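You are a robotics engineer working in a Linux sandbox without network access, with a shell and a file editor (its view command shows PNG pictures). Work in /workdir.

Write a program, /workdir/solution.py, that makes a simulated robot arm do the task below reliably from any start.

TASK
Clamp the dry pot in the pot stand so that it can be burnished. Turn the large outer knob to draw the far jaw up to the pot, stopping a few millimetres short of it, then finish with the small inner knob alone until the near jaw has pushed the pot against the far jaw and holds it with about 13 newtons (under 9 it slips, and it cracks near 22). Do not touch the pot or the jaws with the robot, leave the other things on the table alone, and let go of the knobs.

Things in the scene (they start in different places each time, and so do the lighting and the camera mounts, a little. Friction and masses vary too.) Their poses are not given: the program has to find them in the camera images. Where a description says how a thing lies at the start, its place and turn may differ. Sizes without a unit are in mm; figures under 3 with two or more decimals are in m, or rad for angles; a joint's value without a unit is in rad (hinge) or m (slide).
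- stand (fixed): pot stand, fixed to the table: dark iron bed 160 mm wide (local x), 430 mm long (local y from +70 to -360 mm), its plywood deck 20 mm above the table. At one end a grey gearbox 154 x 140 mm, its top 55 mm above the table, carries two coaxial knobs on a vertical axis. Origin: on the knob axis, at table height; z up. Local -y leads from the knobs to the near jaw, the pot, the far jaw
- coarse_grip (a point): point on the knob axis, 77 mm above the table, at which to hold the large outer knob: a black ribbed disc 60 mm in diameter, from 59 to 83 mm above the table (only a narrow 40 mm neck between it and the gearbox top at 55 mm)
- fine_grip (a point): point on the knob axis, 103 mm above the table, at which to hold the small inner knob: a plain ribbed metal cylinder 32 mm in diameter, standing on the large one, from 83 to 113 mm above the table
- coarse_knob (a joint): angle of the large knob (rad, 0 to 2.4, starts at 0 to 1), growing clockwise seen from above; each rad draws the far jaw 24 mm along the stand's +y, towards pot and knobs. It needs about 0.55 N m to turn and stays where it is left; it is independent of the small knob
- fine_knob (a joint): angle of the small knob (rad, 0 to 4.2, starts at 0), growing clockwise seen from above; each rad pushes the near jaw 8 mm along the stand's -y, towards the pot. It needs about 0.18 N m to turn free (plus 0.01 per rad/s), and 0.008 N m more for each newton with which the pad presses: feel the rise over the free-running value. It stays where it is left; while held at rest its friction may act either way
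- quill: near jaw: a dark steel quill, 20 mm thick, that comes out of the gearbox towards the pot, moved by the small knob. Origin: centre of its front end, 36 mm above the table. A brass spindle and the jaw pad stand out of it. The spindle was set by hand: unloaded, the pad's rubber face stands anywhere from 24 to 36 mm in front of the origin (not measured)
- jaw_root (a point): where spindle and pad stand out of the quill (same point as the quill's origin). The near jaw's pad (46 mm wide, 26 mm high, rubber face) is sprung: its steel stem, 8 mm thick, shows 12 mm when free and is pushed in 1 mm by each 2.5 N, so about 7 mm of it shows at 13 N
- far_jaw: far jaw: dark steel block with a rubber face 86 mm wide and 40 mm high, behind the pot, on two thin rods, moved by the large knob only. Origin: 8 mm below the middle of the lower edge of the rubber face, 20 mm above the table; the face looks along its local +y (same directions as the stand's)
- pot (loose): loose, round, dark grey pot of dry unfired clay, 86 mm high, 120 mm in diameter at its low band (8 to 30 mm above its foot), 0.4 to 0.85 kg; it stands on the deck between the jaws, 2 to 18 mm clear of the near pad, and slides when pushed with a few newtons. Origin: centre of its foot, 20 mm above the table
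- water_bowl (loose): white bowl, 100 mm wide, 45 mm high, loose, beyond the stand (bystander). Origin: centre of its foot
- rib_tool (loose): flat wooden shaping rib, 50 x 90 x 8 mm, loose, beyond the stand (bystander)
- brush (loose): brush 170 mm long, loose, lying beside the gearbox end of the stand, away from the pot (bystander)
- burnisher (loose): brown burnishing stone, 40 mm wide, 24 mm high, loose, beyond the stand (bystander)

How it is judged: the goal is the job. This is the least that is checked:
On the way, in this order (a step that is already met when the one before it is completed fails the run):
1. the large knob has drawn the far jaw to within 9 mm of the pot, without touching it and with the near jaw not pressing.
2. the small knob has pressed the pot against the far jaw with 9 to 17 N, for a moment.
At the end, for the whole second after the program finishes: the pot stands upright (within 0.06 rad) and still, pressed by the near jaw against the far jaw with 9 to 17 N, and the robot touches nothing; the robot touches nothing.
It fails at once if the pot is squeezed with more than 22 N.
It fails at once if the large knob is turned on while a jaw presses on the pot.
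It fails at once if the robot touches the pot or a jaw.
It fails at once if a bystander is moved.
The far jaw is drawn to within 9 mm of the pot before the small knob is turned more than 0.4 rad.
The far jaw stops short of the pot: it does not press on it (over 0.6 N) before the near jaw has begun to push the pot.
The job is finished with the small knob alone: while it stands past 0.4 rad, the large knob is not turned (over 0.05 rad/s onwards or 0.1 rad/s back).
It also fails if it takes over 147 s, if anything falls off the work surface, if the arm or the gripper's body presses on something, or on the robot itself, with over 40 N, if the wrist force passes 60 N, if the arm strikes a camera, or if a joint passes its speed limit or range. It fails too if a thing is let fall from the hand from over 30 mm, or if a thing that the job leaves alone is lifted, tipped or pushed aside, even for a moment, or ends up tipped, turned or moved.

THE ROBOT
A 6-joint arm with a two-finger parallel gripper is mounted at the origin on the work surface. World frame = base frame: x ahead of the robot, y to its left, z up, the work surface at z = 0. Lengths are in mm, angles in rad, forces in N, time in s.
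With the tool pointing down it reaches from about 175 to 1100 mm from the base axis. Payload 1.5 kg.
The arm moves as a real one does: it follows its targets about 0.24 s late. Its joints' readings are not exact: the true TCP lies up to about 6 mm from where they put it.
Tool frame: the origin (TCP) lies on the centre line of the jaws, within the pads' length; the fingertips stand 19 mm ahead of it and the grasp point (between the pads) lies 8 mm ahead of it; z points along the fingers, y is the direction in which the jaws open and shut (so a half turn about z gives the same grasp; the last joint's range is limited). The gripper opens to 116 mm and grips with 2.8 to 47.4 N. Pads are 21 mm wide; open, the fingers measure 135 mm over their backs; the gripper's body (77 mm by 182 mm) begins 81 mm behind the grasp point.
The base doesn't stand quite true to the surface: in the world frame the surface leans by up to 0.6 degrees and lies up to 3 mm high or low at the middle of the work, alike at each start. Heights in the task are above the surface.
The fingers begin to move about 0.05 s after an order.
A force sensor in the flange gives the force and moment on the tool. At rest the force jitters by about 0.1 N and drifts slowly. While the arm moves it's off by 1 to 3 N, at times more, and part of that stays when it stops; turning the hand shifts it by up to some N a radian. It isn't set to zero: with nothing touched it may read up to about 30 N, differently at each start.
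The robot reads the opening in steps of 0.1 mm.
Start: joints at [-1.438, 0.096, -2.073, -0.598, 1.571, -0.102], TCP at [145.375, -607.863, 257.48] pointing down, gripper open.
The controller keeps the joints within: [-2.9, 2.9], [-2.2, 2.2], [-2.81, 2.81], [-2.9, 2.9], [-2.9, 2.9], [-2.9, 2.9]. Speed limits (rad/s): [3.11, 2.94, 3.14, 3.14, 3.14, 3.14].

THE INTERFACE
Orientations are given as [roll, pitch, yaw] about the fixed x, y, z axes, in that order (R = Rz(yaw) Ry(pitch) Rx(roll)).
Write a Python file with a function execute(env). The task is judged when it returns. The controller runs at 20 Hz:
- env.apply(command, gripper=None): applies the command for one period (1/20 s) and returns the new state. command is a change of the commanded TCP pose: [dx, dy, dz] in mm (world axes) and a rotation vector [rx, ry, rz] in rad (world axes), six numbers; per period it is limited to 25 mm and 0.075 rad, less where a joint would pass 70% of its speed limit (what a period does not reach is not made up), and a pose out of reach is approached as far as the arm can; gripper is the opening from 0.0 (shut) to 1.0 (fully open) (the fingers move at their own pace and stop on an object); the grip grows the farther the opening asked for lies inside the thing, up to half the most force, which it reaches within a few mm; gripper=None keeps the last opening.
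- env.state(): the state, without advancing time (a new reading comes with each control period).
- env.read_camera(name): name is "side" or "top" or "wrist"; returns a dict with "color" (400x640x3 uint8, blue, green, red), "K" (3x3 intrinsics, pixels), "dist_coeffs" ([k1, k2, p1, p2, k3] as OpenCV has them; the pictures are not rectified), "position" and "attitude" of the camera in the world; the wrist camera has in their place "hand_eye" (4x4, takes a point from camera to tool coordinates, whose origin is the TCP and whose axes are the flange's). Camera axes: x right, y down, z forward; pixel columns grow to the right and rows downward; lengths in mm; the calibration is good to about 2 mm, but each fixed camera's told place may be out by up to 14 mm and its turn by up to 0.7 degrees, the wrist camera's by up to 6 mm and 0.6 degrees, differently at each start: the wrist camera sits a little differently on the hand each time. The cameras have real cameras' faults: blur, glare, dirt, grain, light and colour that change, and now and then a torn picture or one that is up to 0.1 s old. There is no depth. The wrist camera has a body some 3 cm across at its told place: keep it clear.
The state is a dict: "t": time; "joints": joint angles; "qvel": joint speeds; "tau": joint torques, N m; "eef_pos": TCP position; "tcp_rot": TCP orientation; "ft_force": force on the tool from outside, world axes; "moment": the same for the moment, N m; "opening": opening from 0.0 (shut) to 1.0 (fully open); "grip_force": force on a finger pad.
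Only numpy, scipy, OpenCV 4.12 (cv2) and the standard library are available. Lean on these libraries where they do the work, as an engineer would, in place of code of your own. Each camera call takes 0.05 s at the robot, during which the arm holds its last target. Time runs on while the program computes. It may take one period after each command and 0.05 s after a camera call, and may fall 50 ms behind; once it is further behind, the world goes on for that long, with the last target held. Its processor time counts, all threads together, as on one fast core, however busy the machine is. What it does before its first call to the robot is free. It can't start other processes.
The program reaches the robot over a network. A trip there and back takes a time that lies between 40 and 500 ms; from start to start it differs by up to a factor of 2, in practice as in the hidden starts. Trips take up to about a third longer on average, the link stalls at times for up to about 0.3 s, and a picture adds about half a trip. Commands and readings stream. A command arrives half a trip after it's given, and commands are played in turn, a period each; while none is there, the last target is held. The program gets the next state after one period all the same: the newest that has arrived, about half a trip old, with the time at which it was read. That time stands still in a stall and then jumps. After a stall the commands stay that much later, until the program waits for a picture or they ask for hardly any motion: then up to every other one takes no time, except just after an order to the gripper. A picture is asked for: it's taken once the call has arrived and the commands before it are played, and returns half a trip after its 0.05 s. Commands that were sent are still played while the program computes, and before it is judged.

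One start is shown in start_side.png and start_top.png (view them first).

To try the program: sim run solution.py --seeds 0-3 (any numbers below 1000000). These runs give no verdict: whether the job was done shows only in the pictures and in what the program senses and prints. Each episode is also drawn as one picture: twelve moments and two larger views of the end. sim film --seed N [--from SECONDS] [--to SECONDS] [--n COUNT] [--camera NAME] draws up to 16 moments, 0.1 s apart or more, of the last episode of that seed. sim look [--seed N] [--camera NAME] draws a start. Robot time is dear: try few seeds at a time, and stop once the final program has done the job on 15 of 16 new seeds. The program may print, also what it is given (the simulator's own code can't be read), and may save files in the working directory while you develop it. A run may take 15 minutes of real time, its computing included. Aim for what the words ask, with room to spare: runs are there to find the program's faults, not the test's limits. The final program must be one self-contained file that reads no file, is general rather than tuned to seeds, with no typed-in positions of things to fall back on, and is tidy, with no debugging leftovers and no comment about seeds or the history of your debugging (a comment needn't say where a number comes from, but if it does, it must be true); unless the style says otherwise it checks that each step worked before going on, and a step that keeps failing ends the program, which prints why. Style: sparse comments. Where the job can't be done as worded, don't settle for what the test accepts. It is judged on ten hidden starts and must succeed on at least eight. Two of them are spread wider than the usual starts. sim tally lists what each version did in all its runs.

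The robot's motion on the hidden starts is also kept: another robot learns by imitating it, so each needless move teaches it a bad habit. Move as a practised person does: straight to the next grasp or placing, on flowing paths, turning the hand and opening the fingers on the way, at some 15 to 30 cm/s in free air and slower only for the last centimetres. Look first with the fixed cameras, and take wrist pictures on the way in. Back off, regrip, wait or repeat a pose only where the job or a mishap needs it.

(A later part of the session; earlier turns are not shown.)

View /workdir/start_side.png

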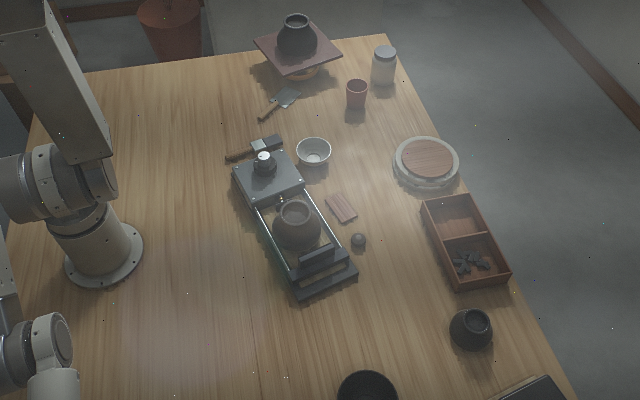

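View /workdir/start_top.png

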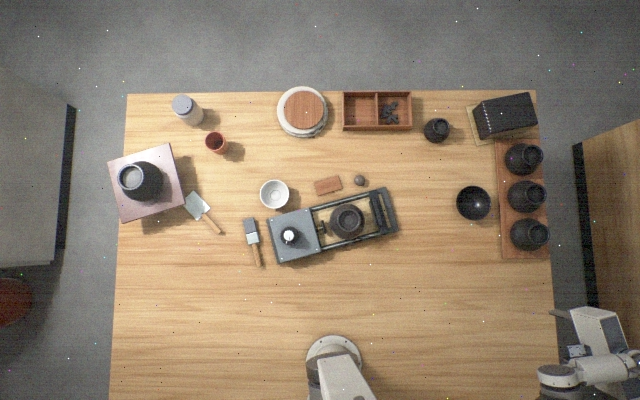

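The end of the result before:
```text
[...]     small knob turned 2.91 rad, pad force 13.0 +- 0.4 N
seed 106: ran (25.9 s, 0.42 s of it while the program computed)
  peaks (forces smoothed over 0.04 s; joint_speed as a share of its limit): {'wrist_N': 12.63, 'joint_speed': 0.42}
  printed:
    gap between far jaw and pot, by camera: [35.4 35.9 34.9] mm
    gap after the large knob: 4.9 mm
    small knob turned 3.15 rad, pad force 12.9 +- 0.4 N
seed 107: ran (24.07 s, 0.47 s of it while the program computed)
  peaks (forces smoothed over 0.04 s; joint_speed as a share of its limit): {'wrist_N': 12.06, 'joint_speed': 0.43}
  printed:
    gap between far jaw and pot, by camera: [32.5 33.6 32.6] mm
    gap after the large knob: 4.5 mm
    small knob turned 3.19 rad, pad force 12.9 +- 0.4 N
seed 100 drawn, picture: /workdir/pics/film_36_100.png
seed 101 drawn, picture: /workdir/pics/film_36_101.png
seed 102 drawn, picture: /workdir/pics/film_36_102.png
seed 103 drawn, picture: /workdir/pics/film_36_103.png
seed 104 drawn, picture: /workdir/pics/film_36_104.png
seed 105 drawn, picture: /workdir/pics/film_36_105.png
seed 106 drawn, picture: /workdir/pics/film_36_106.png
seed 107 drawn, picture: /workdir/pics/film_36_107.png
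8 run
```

```bash
cd /workdir; sim run solution.py --seeds 108-115 | grep -v drawn; python3 - <<'E'
import cv2,glob,numpy as np
W=[];T=[]
for s in range(100,116):
    im=cv2.imread(glob.glob(f'pics/film_*_{s}.png')[0]);w=im[675:,:600].astype(float);w=(np.clip(w/np.percentile(w,99),0,1)**.6*255).astype('u1');t=im[675:,600:][150:350,150:450]
    W.append(w);T.append(cv2.resize(t,None,fx=1.5,fy=1.5,interpolation=cv2.INTER_CUBIC))
for k in (0,1):
  I=W[8*k:8*k+8]+[W[0]*0];cv2.imwrite(f'/tmp/w{k}.png',np.vstack([np.hstack(I[i:i+3]) for i in (0,3,6)]))
cv2.imwrite('/tmp/t.png',np.vstack([np.hstack(T[i:i+4]) for i in range(0,16,4)]))
E
```

View /workdir/pics/film_36_101.png

View /tmp/t.png

View /tmp/w0.png

View /tmp/w1.png

```text
seed 108: ran (22.6 s, 0.44 s of it while the program computed)
  peaks (forces smoothed over 0.04 s; joint_speed as a share of its limit): {'wrist_N': 12.79, 'joint_speed': 0.42}
  printed:
    gap between far jaw and pot, by camera: [41.4 41.9 41.9] mm
    gap after the large knob: 4.8 mm
    small knob turned 1.97 rad, pad force 12.8 +- 0.4 N
seed 109: ran (22.43 s, 0.47 s of it while the program computed)
  peaks (forces smoothed over 0.04 s; joint_speed as a share of its limit): {'wrist_N': 6.21, 'joint_speed': 0.42}
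  printed:
    gap between far jaw and pot, by camera: [29.  29.5 29.4] mm
    gap after the large knob: 4.8 mm
    small knob turned 2.15 rad, pad force 12.9 +- 0.4 N
seed 110: ran (23.57 s, 0.44 s of it while the program computed)
  peaks (forces smoothed over 0.04 s; joint_speed as a share of its limit): {'wrist_N': 3.7, 'joint_speed': 0.42}
  printed:
    gap between far jaw and pot, by camera: [37.4 36.8 36.6] mm
    gap after the large knob: 4.6 mm
    small knob turned 1.71 rad, pad force 12.9 +- 0.4 N
seed 111: ran (22.77 s, 0.38 s of it while the program computed)
  peaks (forces smoothed over 0.04 s; joint_speed as a share of its limit): {'wrist_N': 17.5, 'joint_speed': 0.42}
  printed:
    gap between far jaw and pot, by camera: [23.  25.7 24.6] mm
    gap after the large knob: 4.7 mm
    small knob turned 2.59 rad, pad force 12.9 +- 0.4 N
seed 112: ran (25.26 s, 0.57 s of it while the program computed)
  peaks (forces smoothed over 0.04 s; joint_speed as a share of its limit): {'wrist_N': 10.86, 'joint_speed': 0.42}
  printed:
    gap between far jaw and pot, by camera: [41.5 40.9 41.1] mm
    gap after the large knob: 5.2 mm
    small knob turned 2.22 rad, pad force 14.0 +- 0.4 N
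seed 113: ran (24.3 s, 0.52 s of it while the program computed)
  peaks (forces smoothed over 0.04 s; joint_speed as a share of its limit): {'wrist_N': 8.38, 'joint_speed': 0.43}
  printed:
    gap between far jaw and pot, by camera: [24.5 25.8 25.2] mm
    gap after the large knob: 4.7 mm
    small knob turned 1.83 rad, pad force 13.1 +- 0.5 N
seed 114: ran (24.04 s, 0.44 s of it while the program computed)
  peaks (forces smoothed over 0.04 s; joint_speed as a share of its limit): {'wrist_N': 16.73, 'joint_speed': 0.42}
  printed:
    gap between far jaw and pot, by camera: [36.4 37.7 35.7] mm
    gap after the large knob: 4.5 mm
    small knob turned 2.90 rad, pad force 12.8 +- 0.5 N
seed 115: ran (23.13 s, 0.5 s of it while the program computed)
  peaks (forces smoothed over 0.04 s; joint_speed as a share of its limit): {'wrist_N': 16.96, 'joint_speed': 0.41}
  printed:
    gap between far jaw and pot, by camera: [23.8 22.6 23.2] mm
    gap after the large knob: 4.7 mm
    small knob turned 3.06 rad, pad force 12.9 +- 0.4 N
8 run
```

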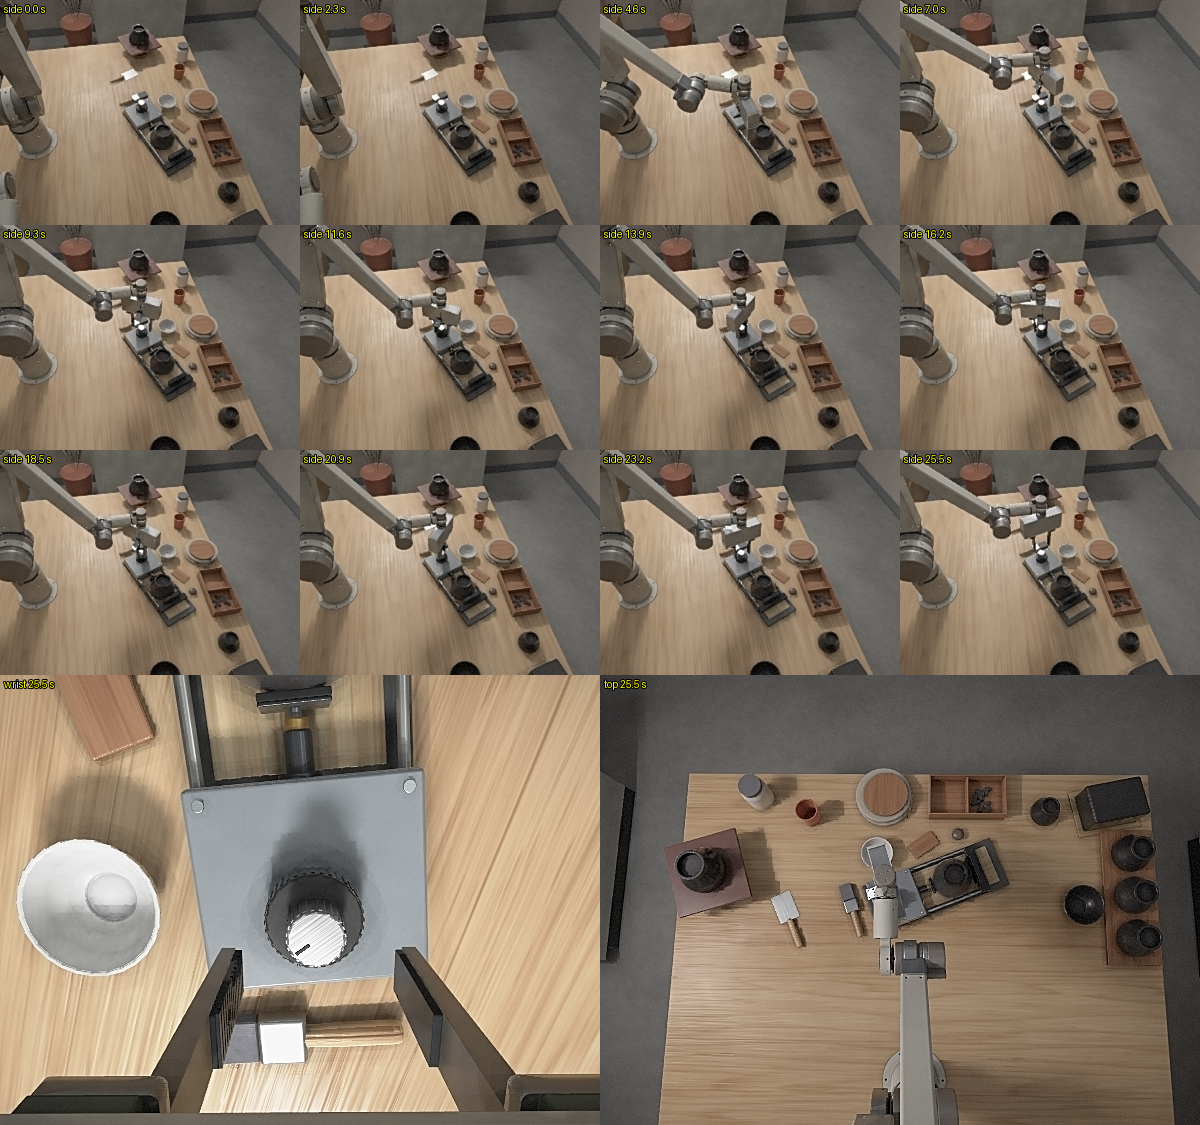

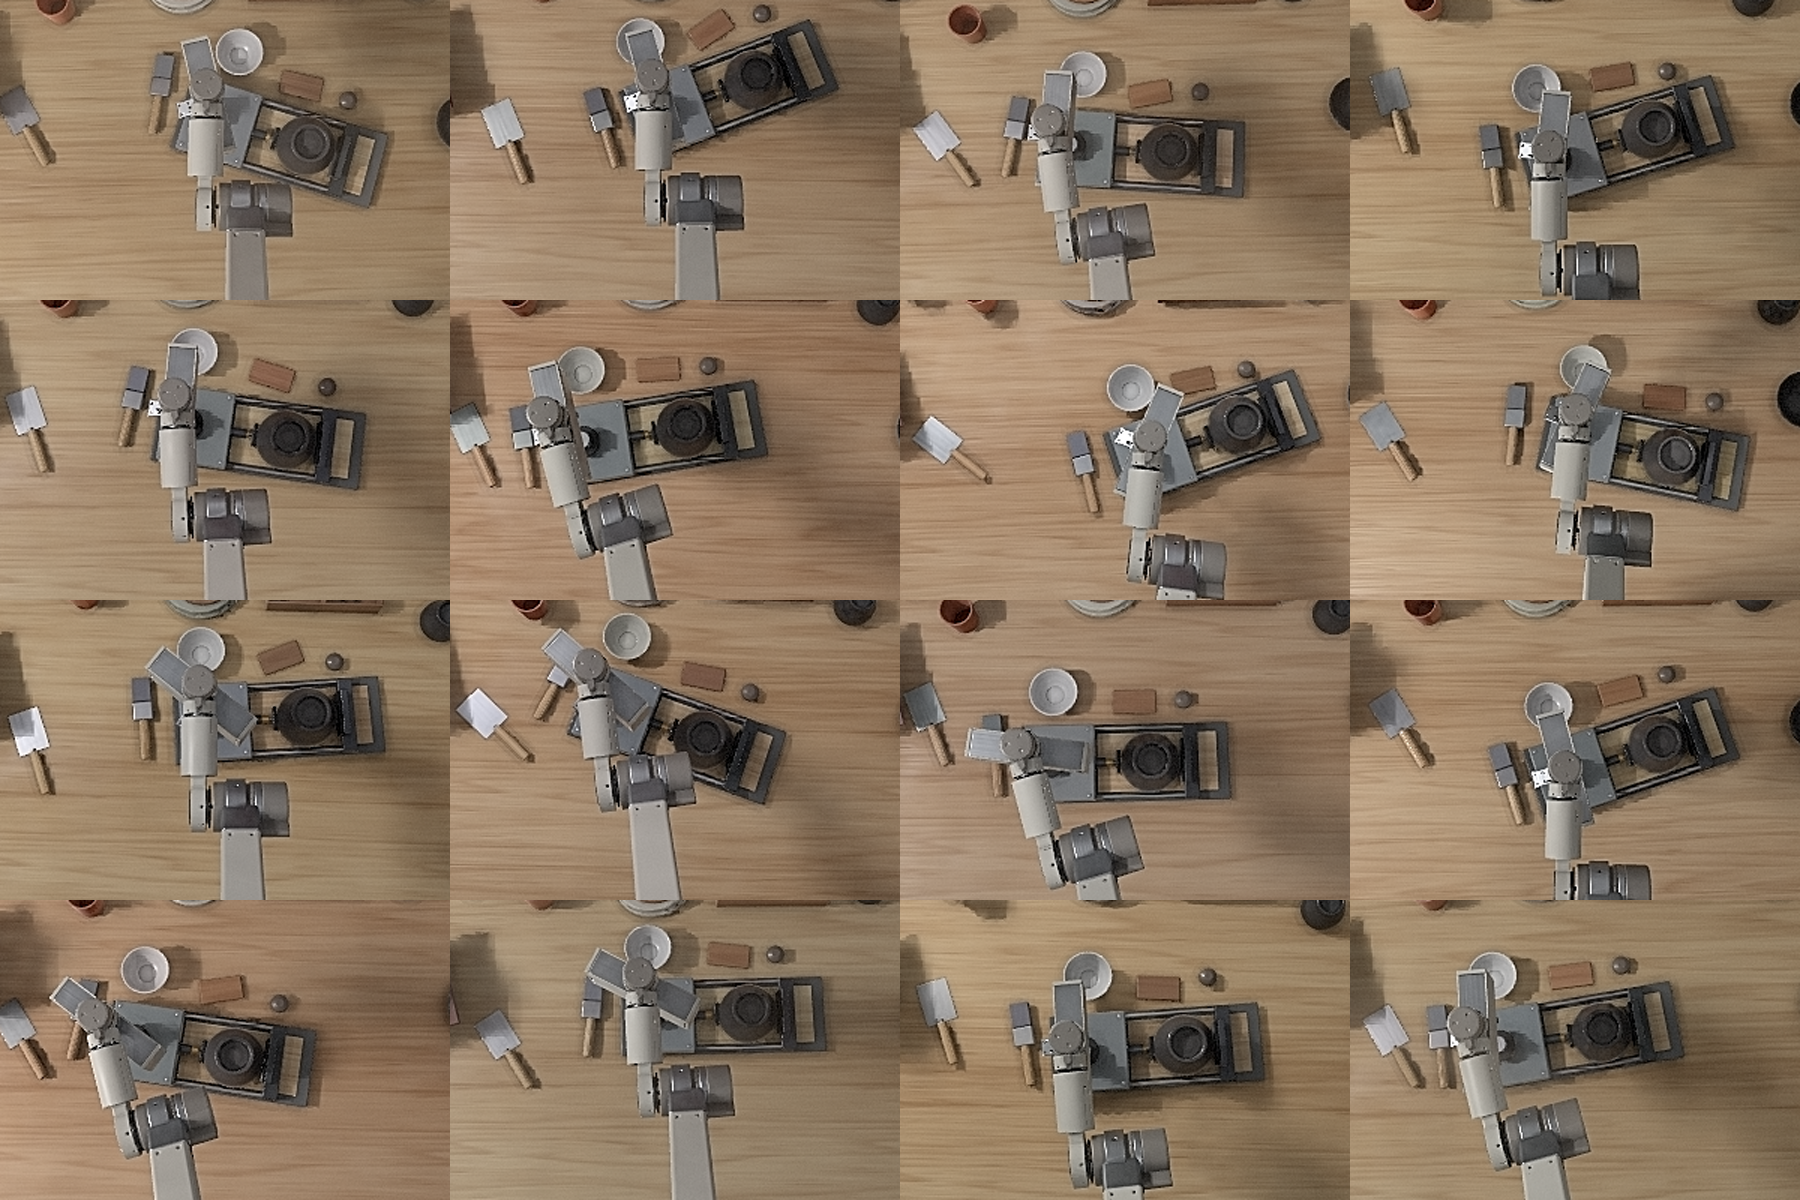

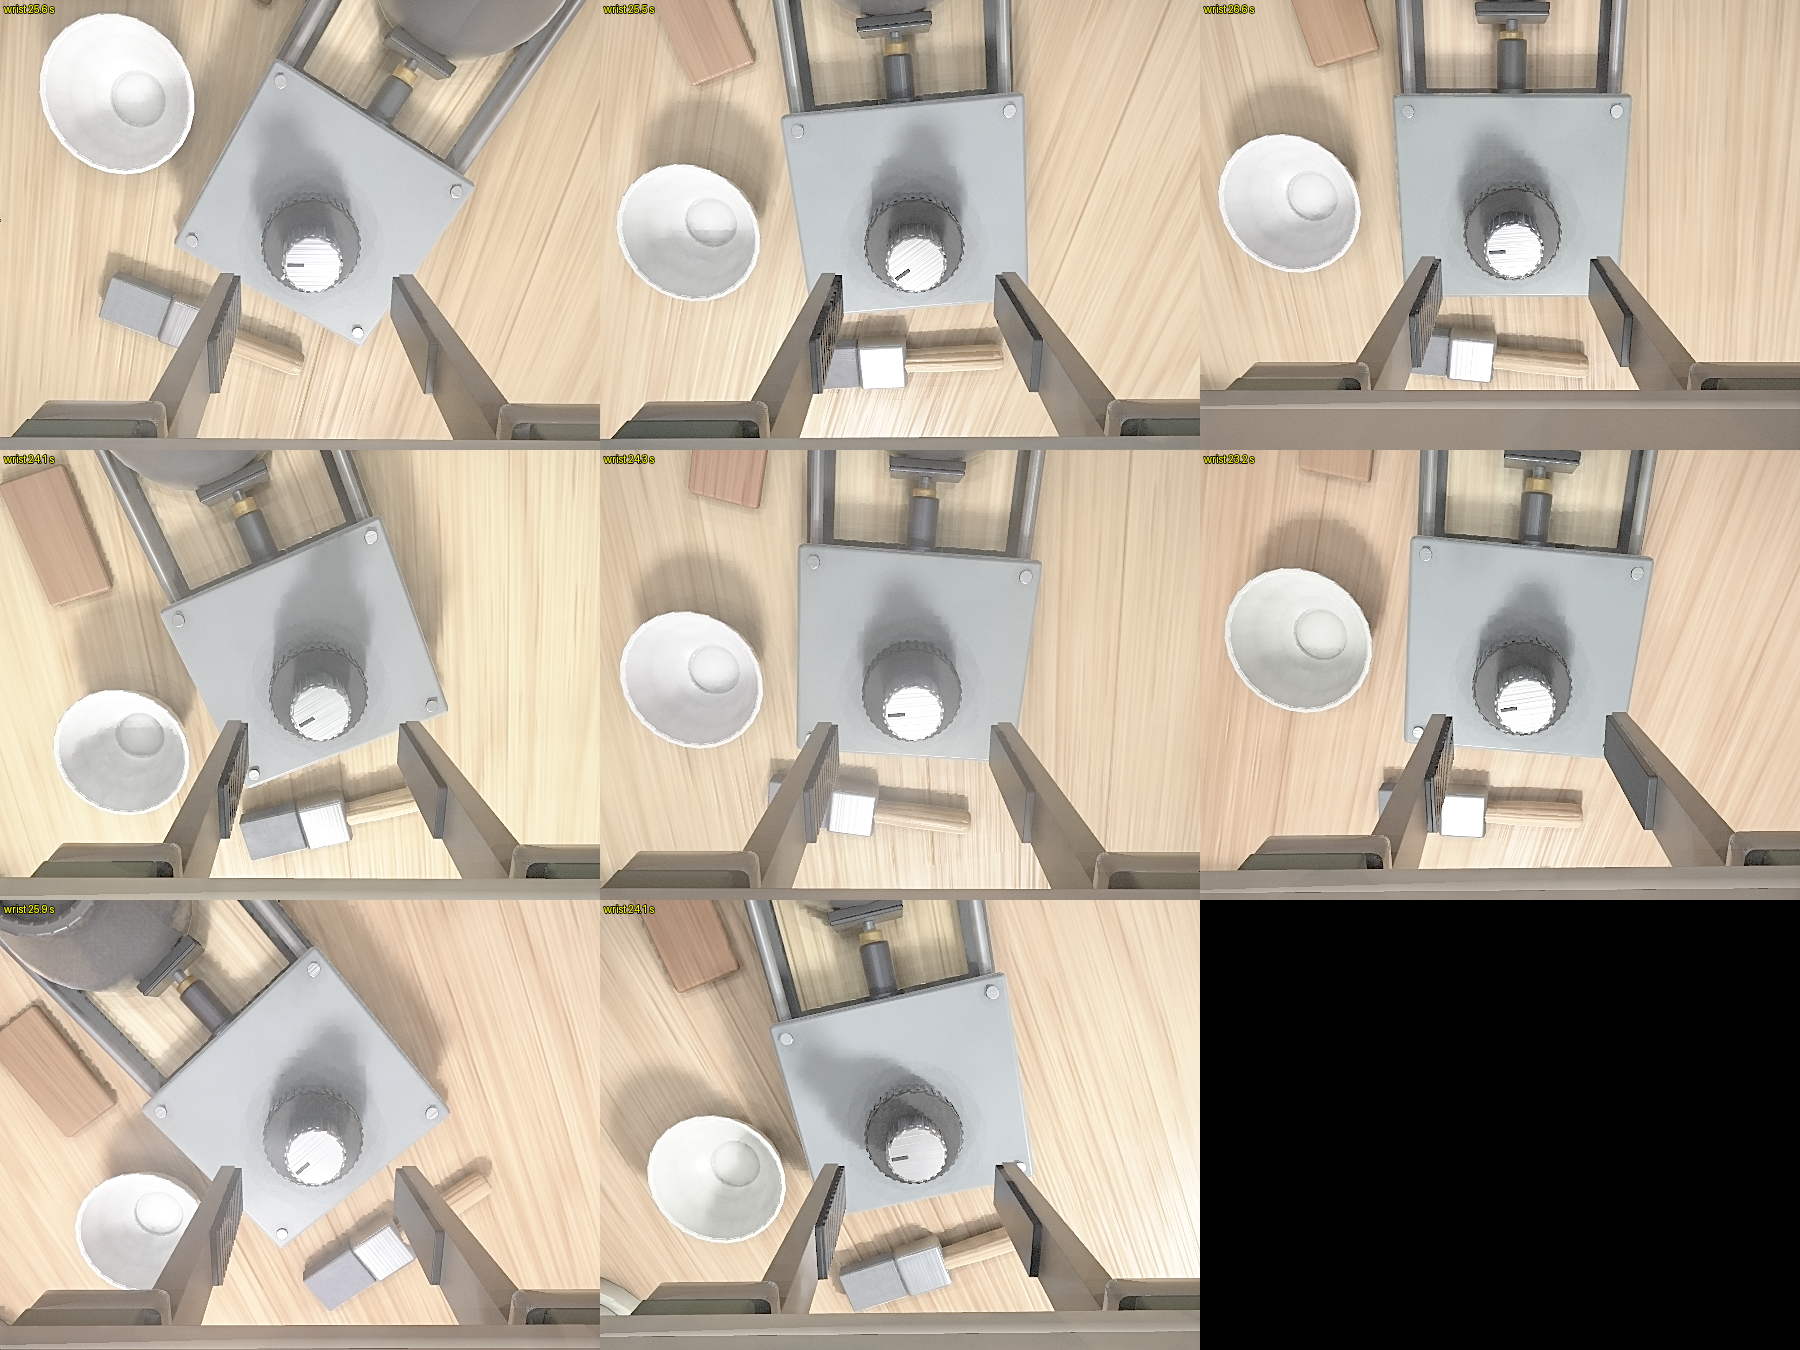

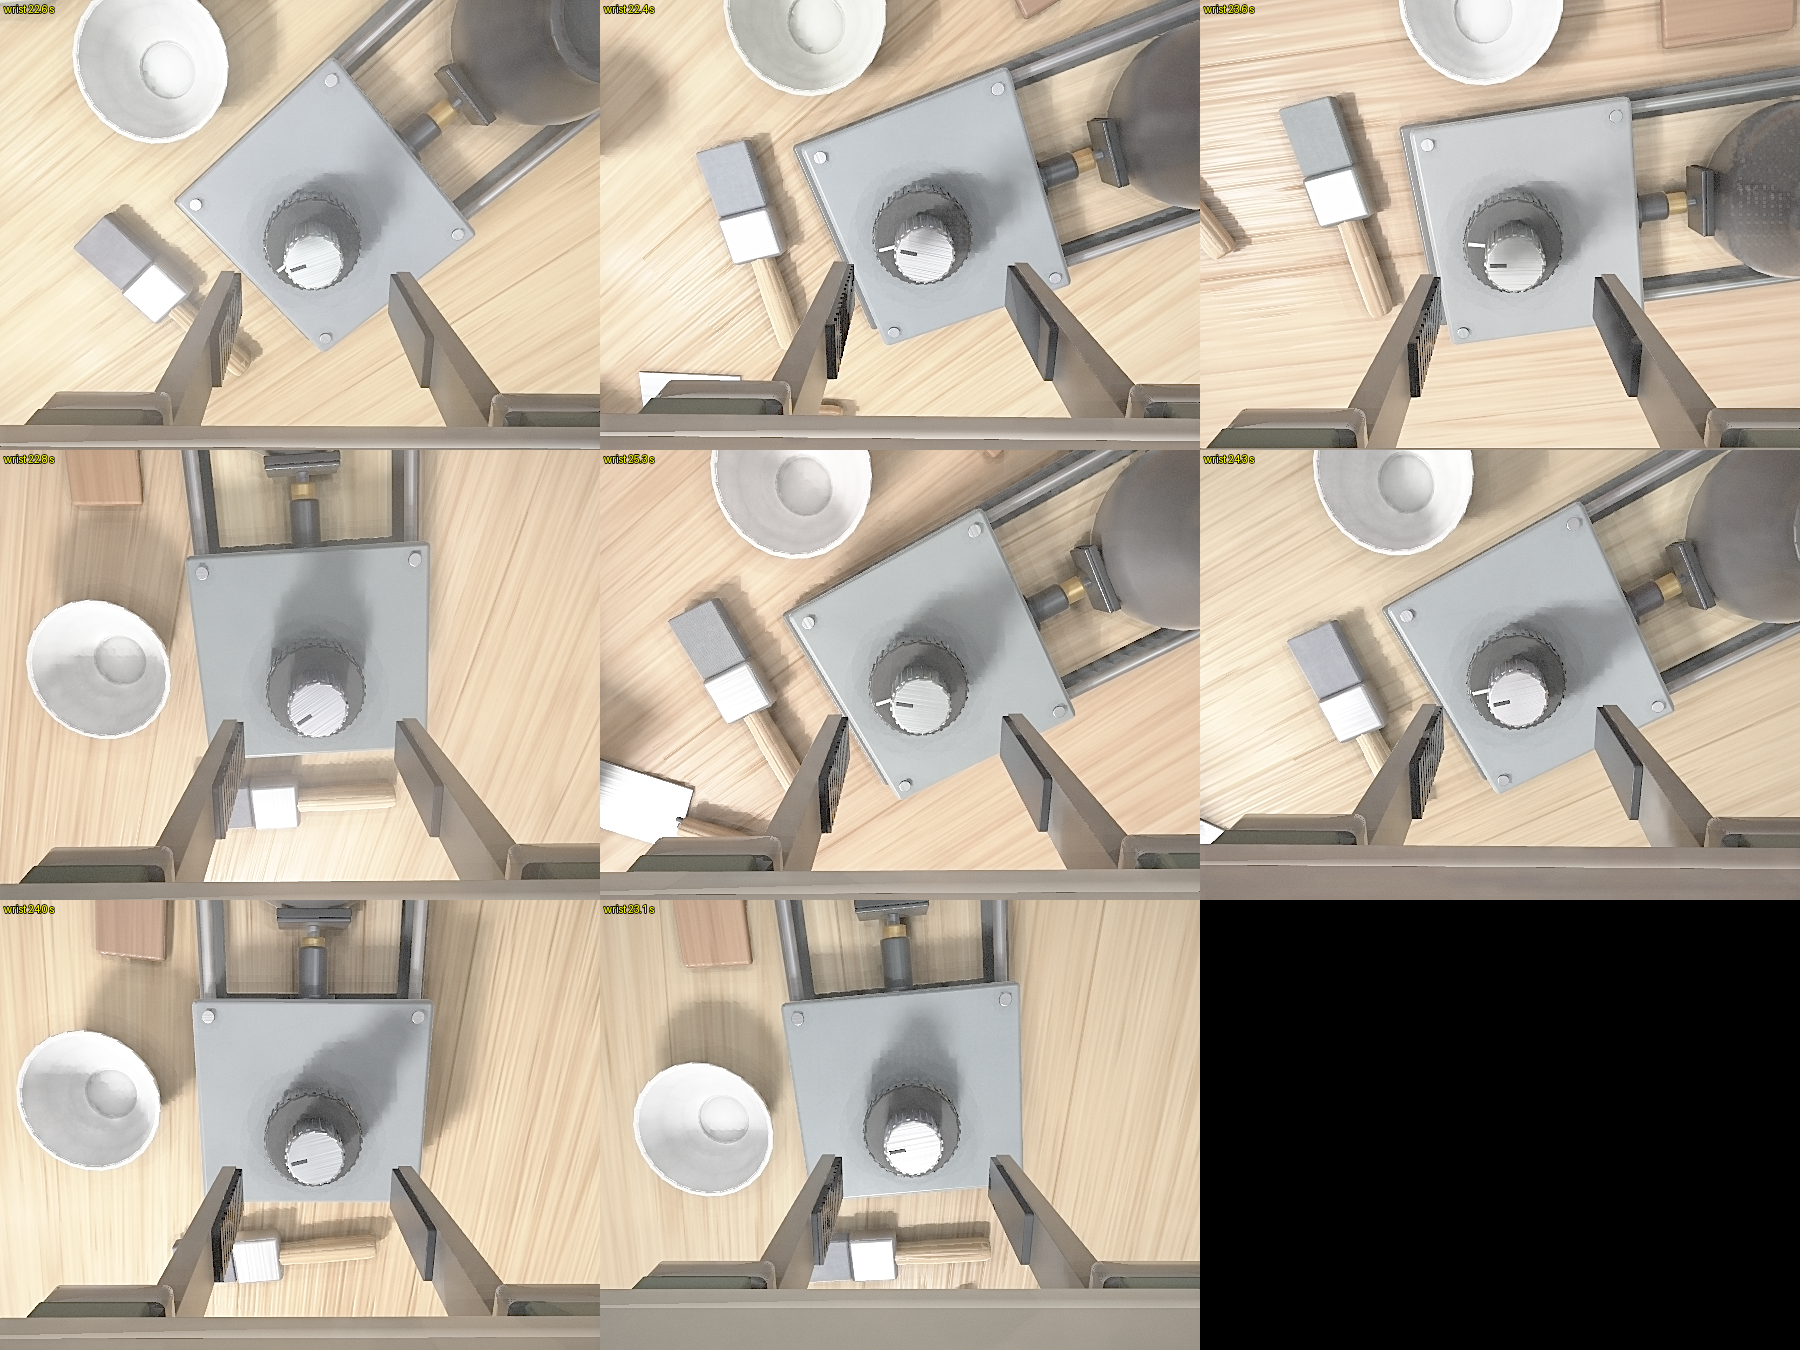

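```bash
cd /workdir; mkdir -p dev; mv $(ls *.py *.sh | grep -v '^solution.py$') data looks dev/; rm -rf __pycache__; ls; grep -nE "import|open\(|seed" solution.py; sim tally
```

```text
dev
pics
solution.py
start_side.png
start_top.png
2:import cv2
3:import numpy as np
version 1, probe0.py: 2 runs, on seeds 0-1; peak wrist force 0 N, highest fall 0 mm, largest shift of a thing to be left alone 0 mm
version 2, probe1.py: 2 runs, on seeds 0-1; peak wrist force 1 N, highest fall 0 mm, largest shift of a thing to be left alone 0 mm
version 3, probe2.py: 2 runs, on seeds 2-3; peak wrist force 60 N, highest fall 0 mm, largest shift of a thing to be left alone 0 mm
version 4, probe2.py: 2 runs, on seeds 2-3; peak wrist force 24 N, highest fall 0 mm, largest shift of a thing to be left alone 0 mm
version 5, dev.py: 4 runs, on seeds 11-14; peak wrist force 60 N, highest fall 0 mm, largest shift of a thing to be left alone 0 mm
version 6, dev.py: 3 runs, on seeds 11-13; peak wrist force 51 N, highest fall 0 mm, largest shift of a thing to be left alone 0 mm
version 7, dev.py: 4 runs, on seeds 12-14,22; peak wrist force 57 N, highest fall 0 mm, largest shift of a thing to be left alone 0 mm
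version 8, dev.py: 1 runs, on seeds 22; peak wrist force 23 N, highest fall 0 mm, largest shift of a thing to be left alone 0 mm
version 9, dev.py: 6 runs, on seeds 14,17-21; peak wrist force 35 N, highest fall 0 mm, largest shift of a thing to be left alone 0 mm
version 10, dev.py: 1 runs, on seeds 5; peak wrist force 24 N, highest fall 0 mm, largest shift of a thing to be left alone 0 mm
version 11, dev.py: 1 runs, on seeds 8; peak wrist force 27 N, highest fall 0 mm, largest shift of a thing to be left alone 0 mm
version 12, solution.py as it stands: 16 runs, on seeds 100-115; peak wrist force 23 N, highest fall 0 mm, largest shift of a thing to be left alone 0 mm
```

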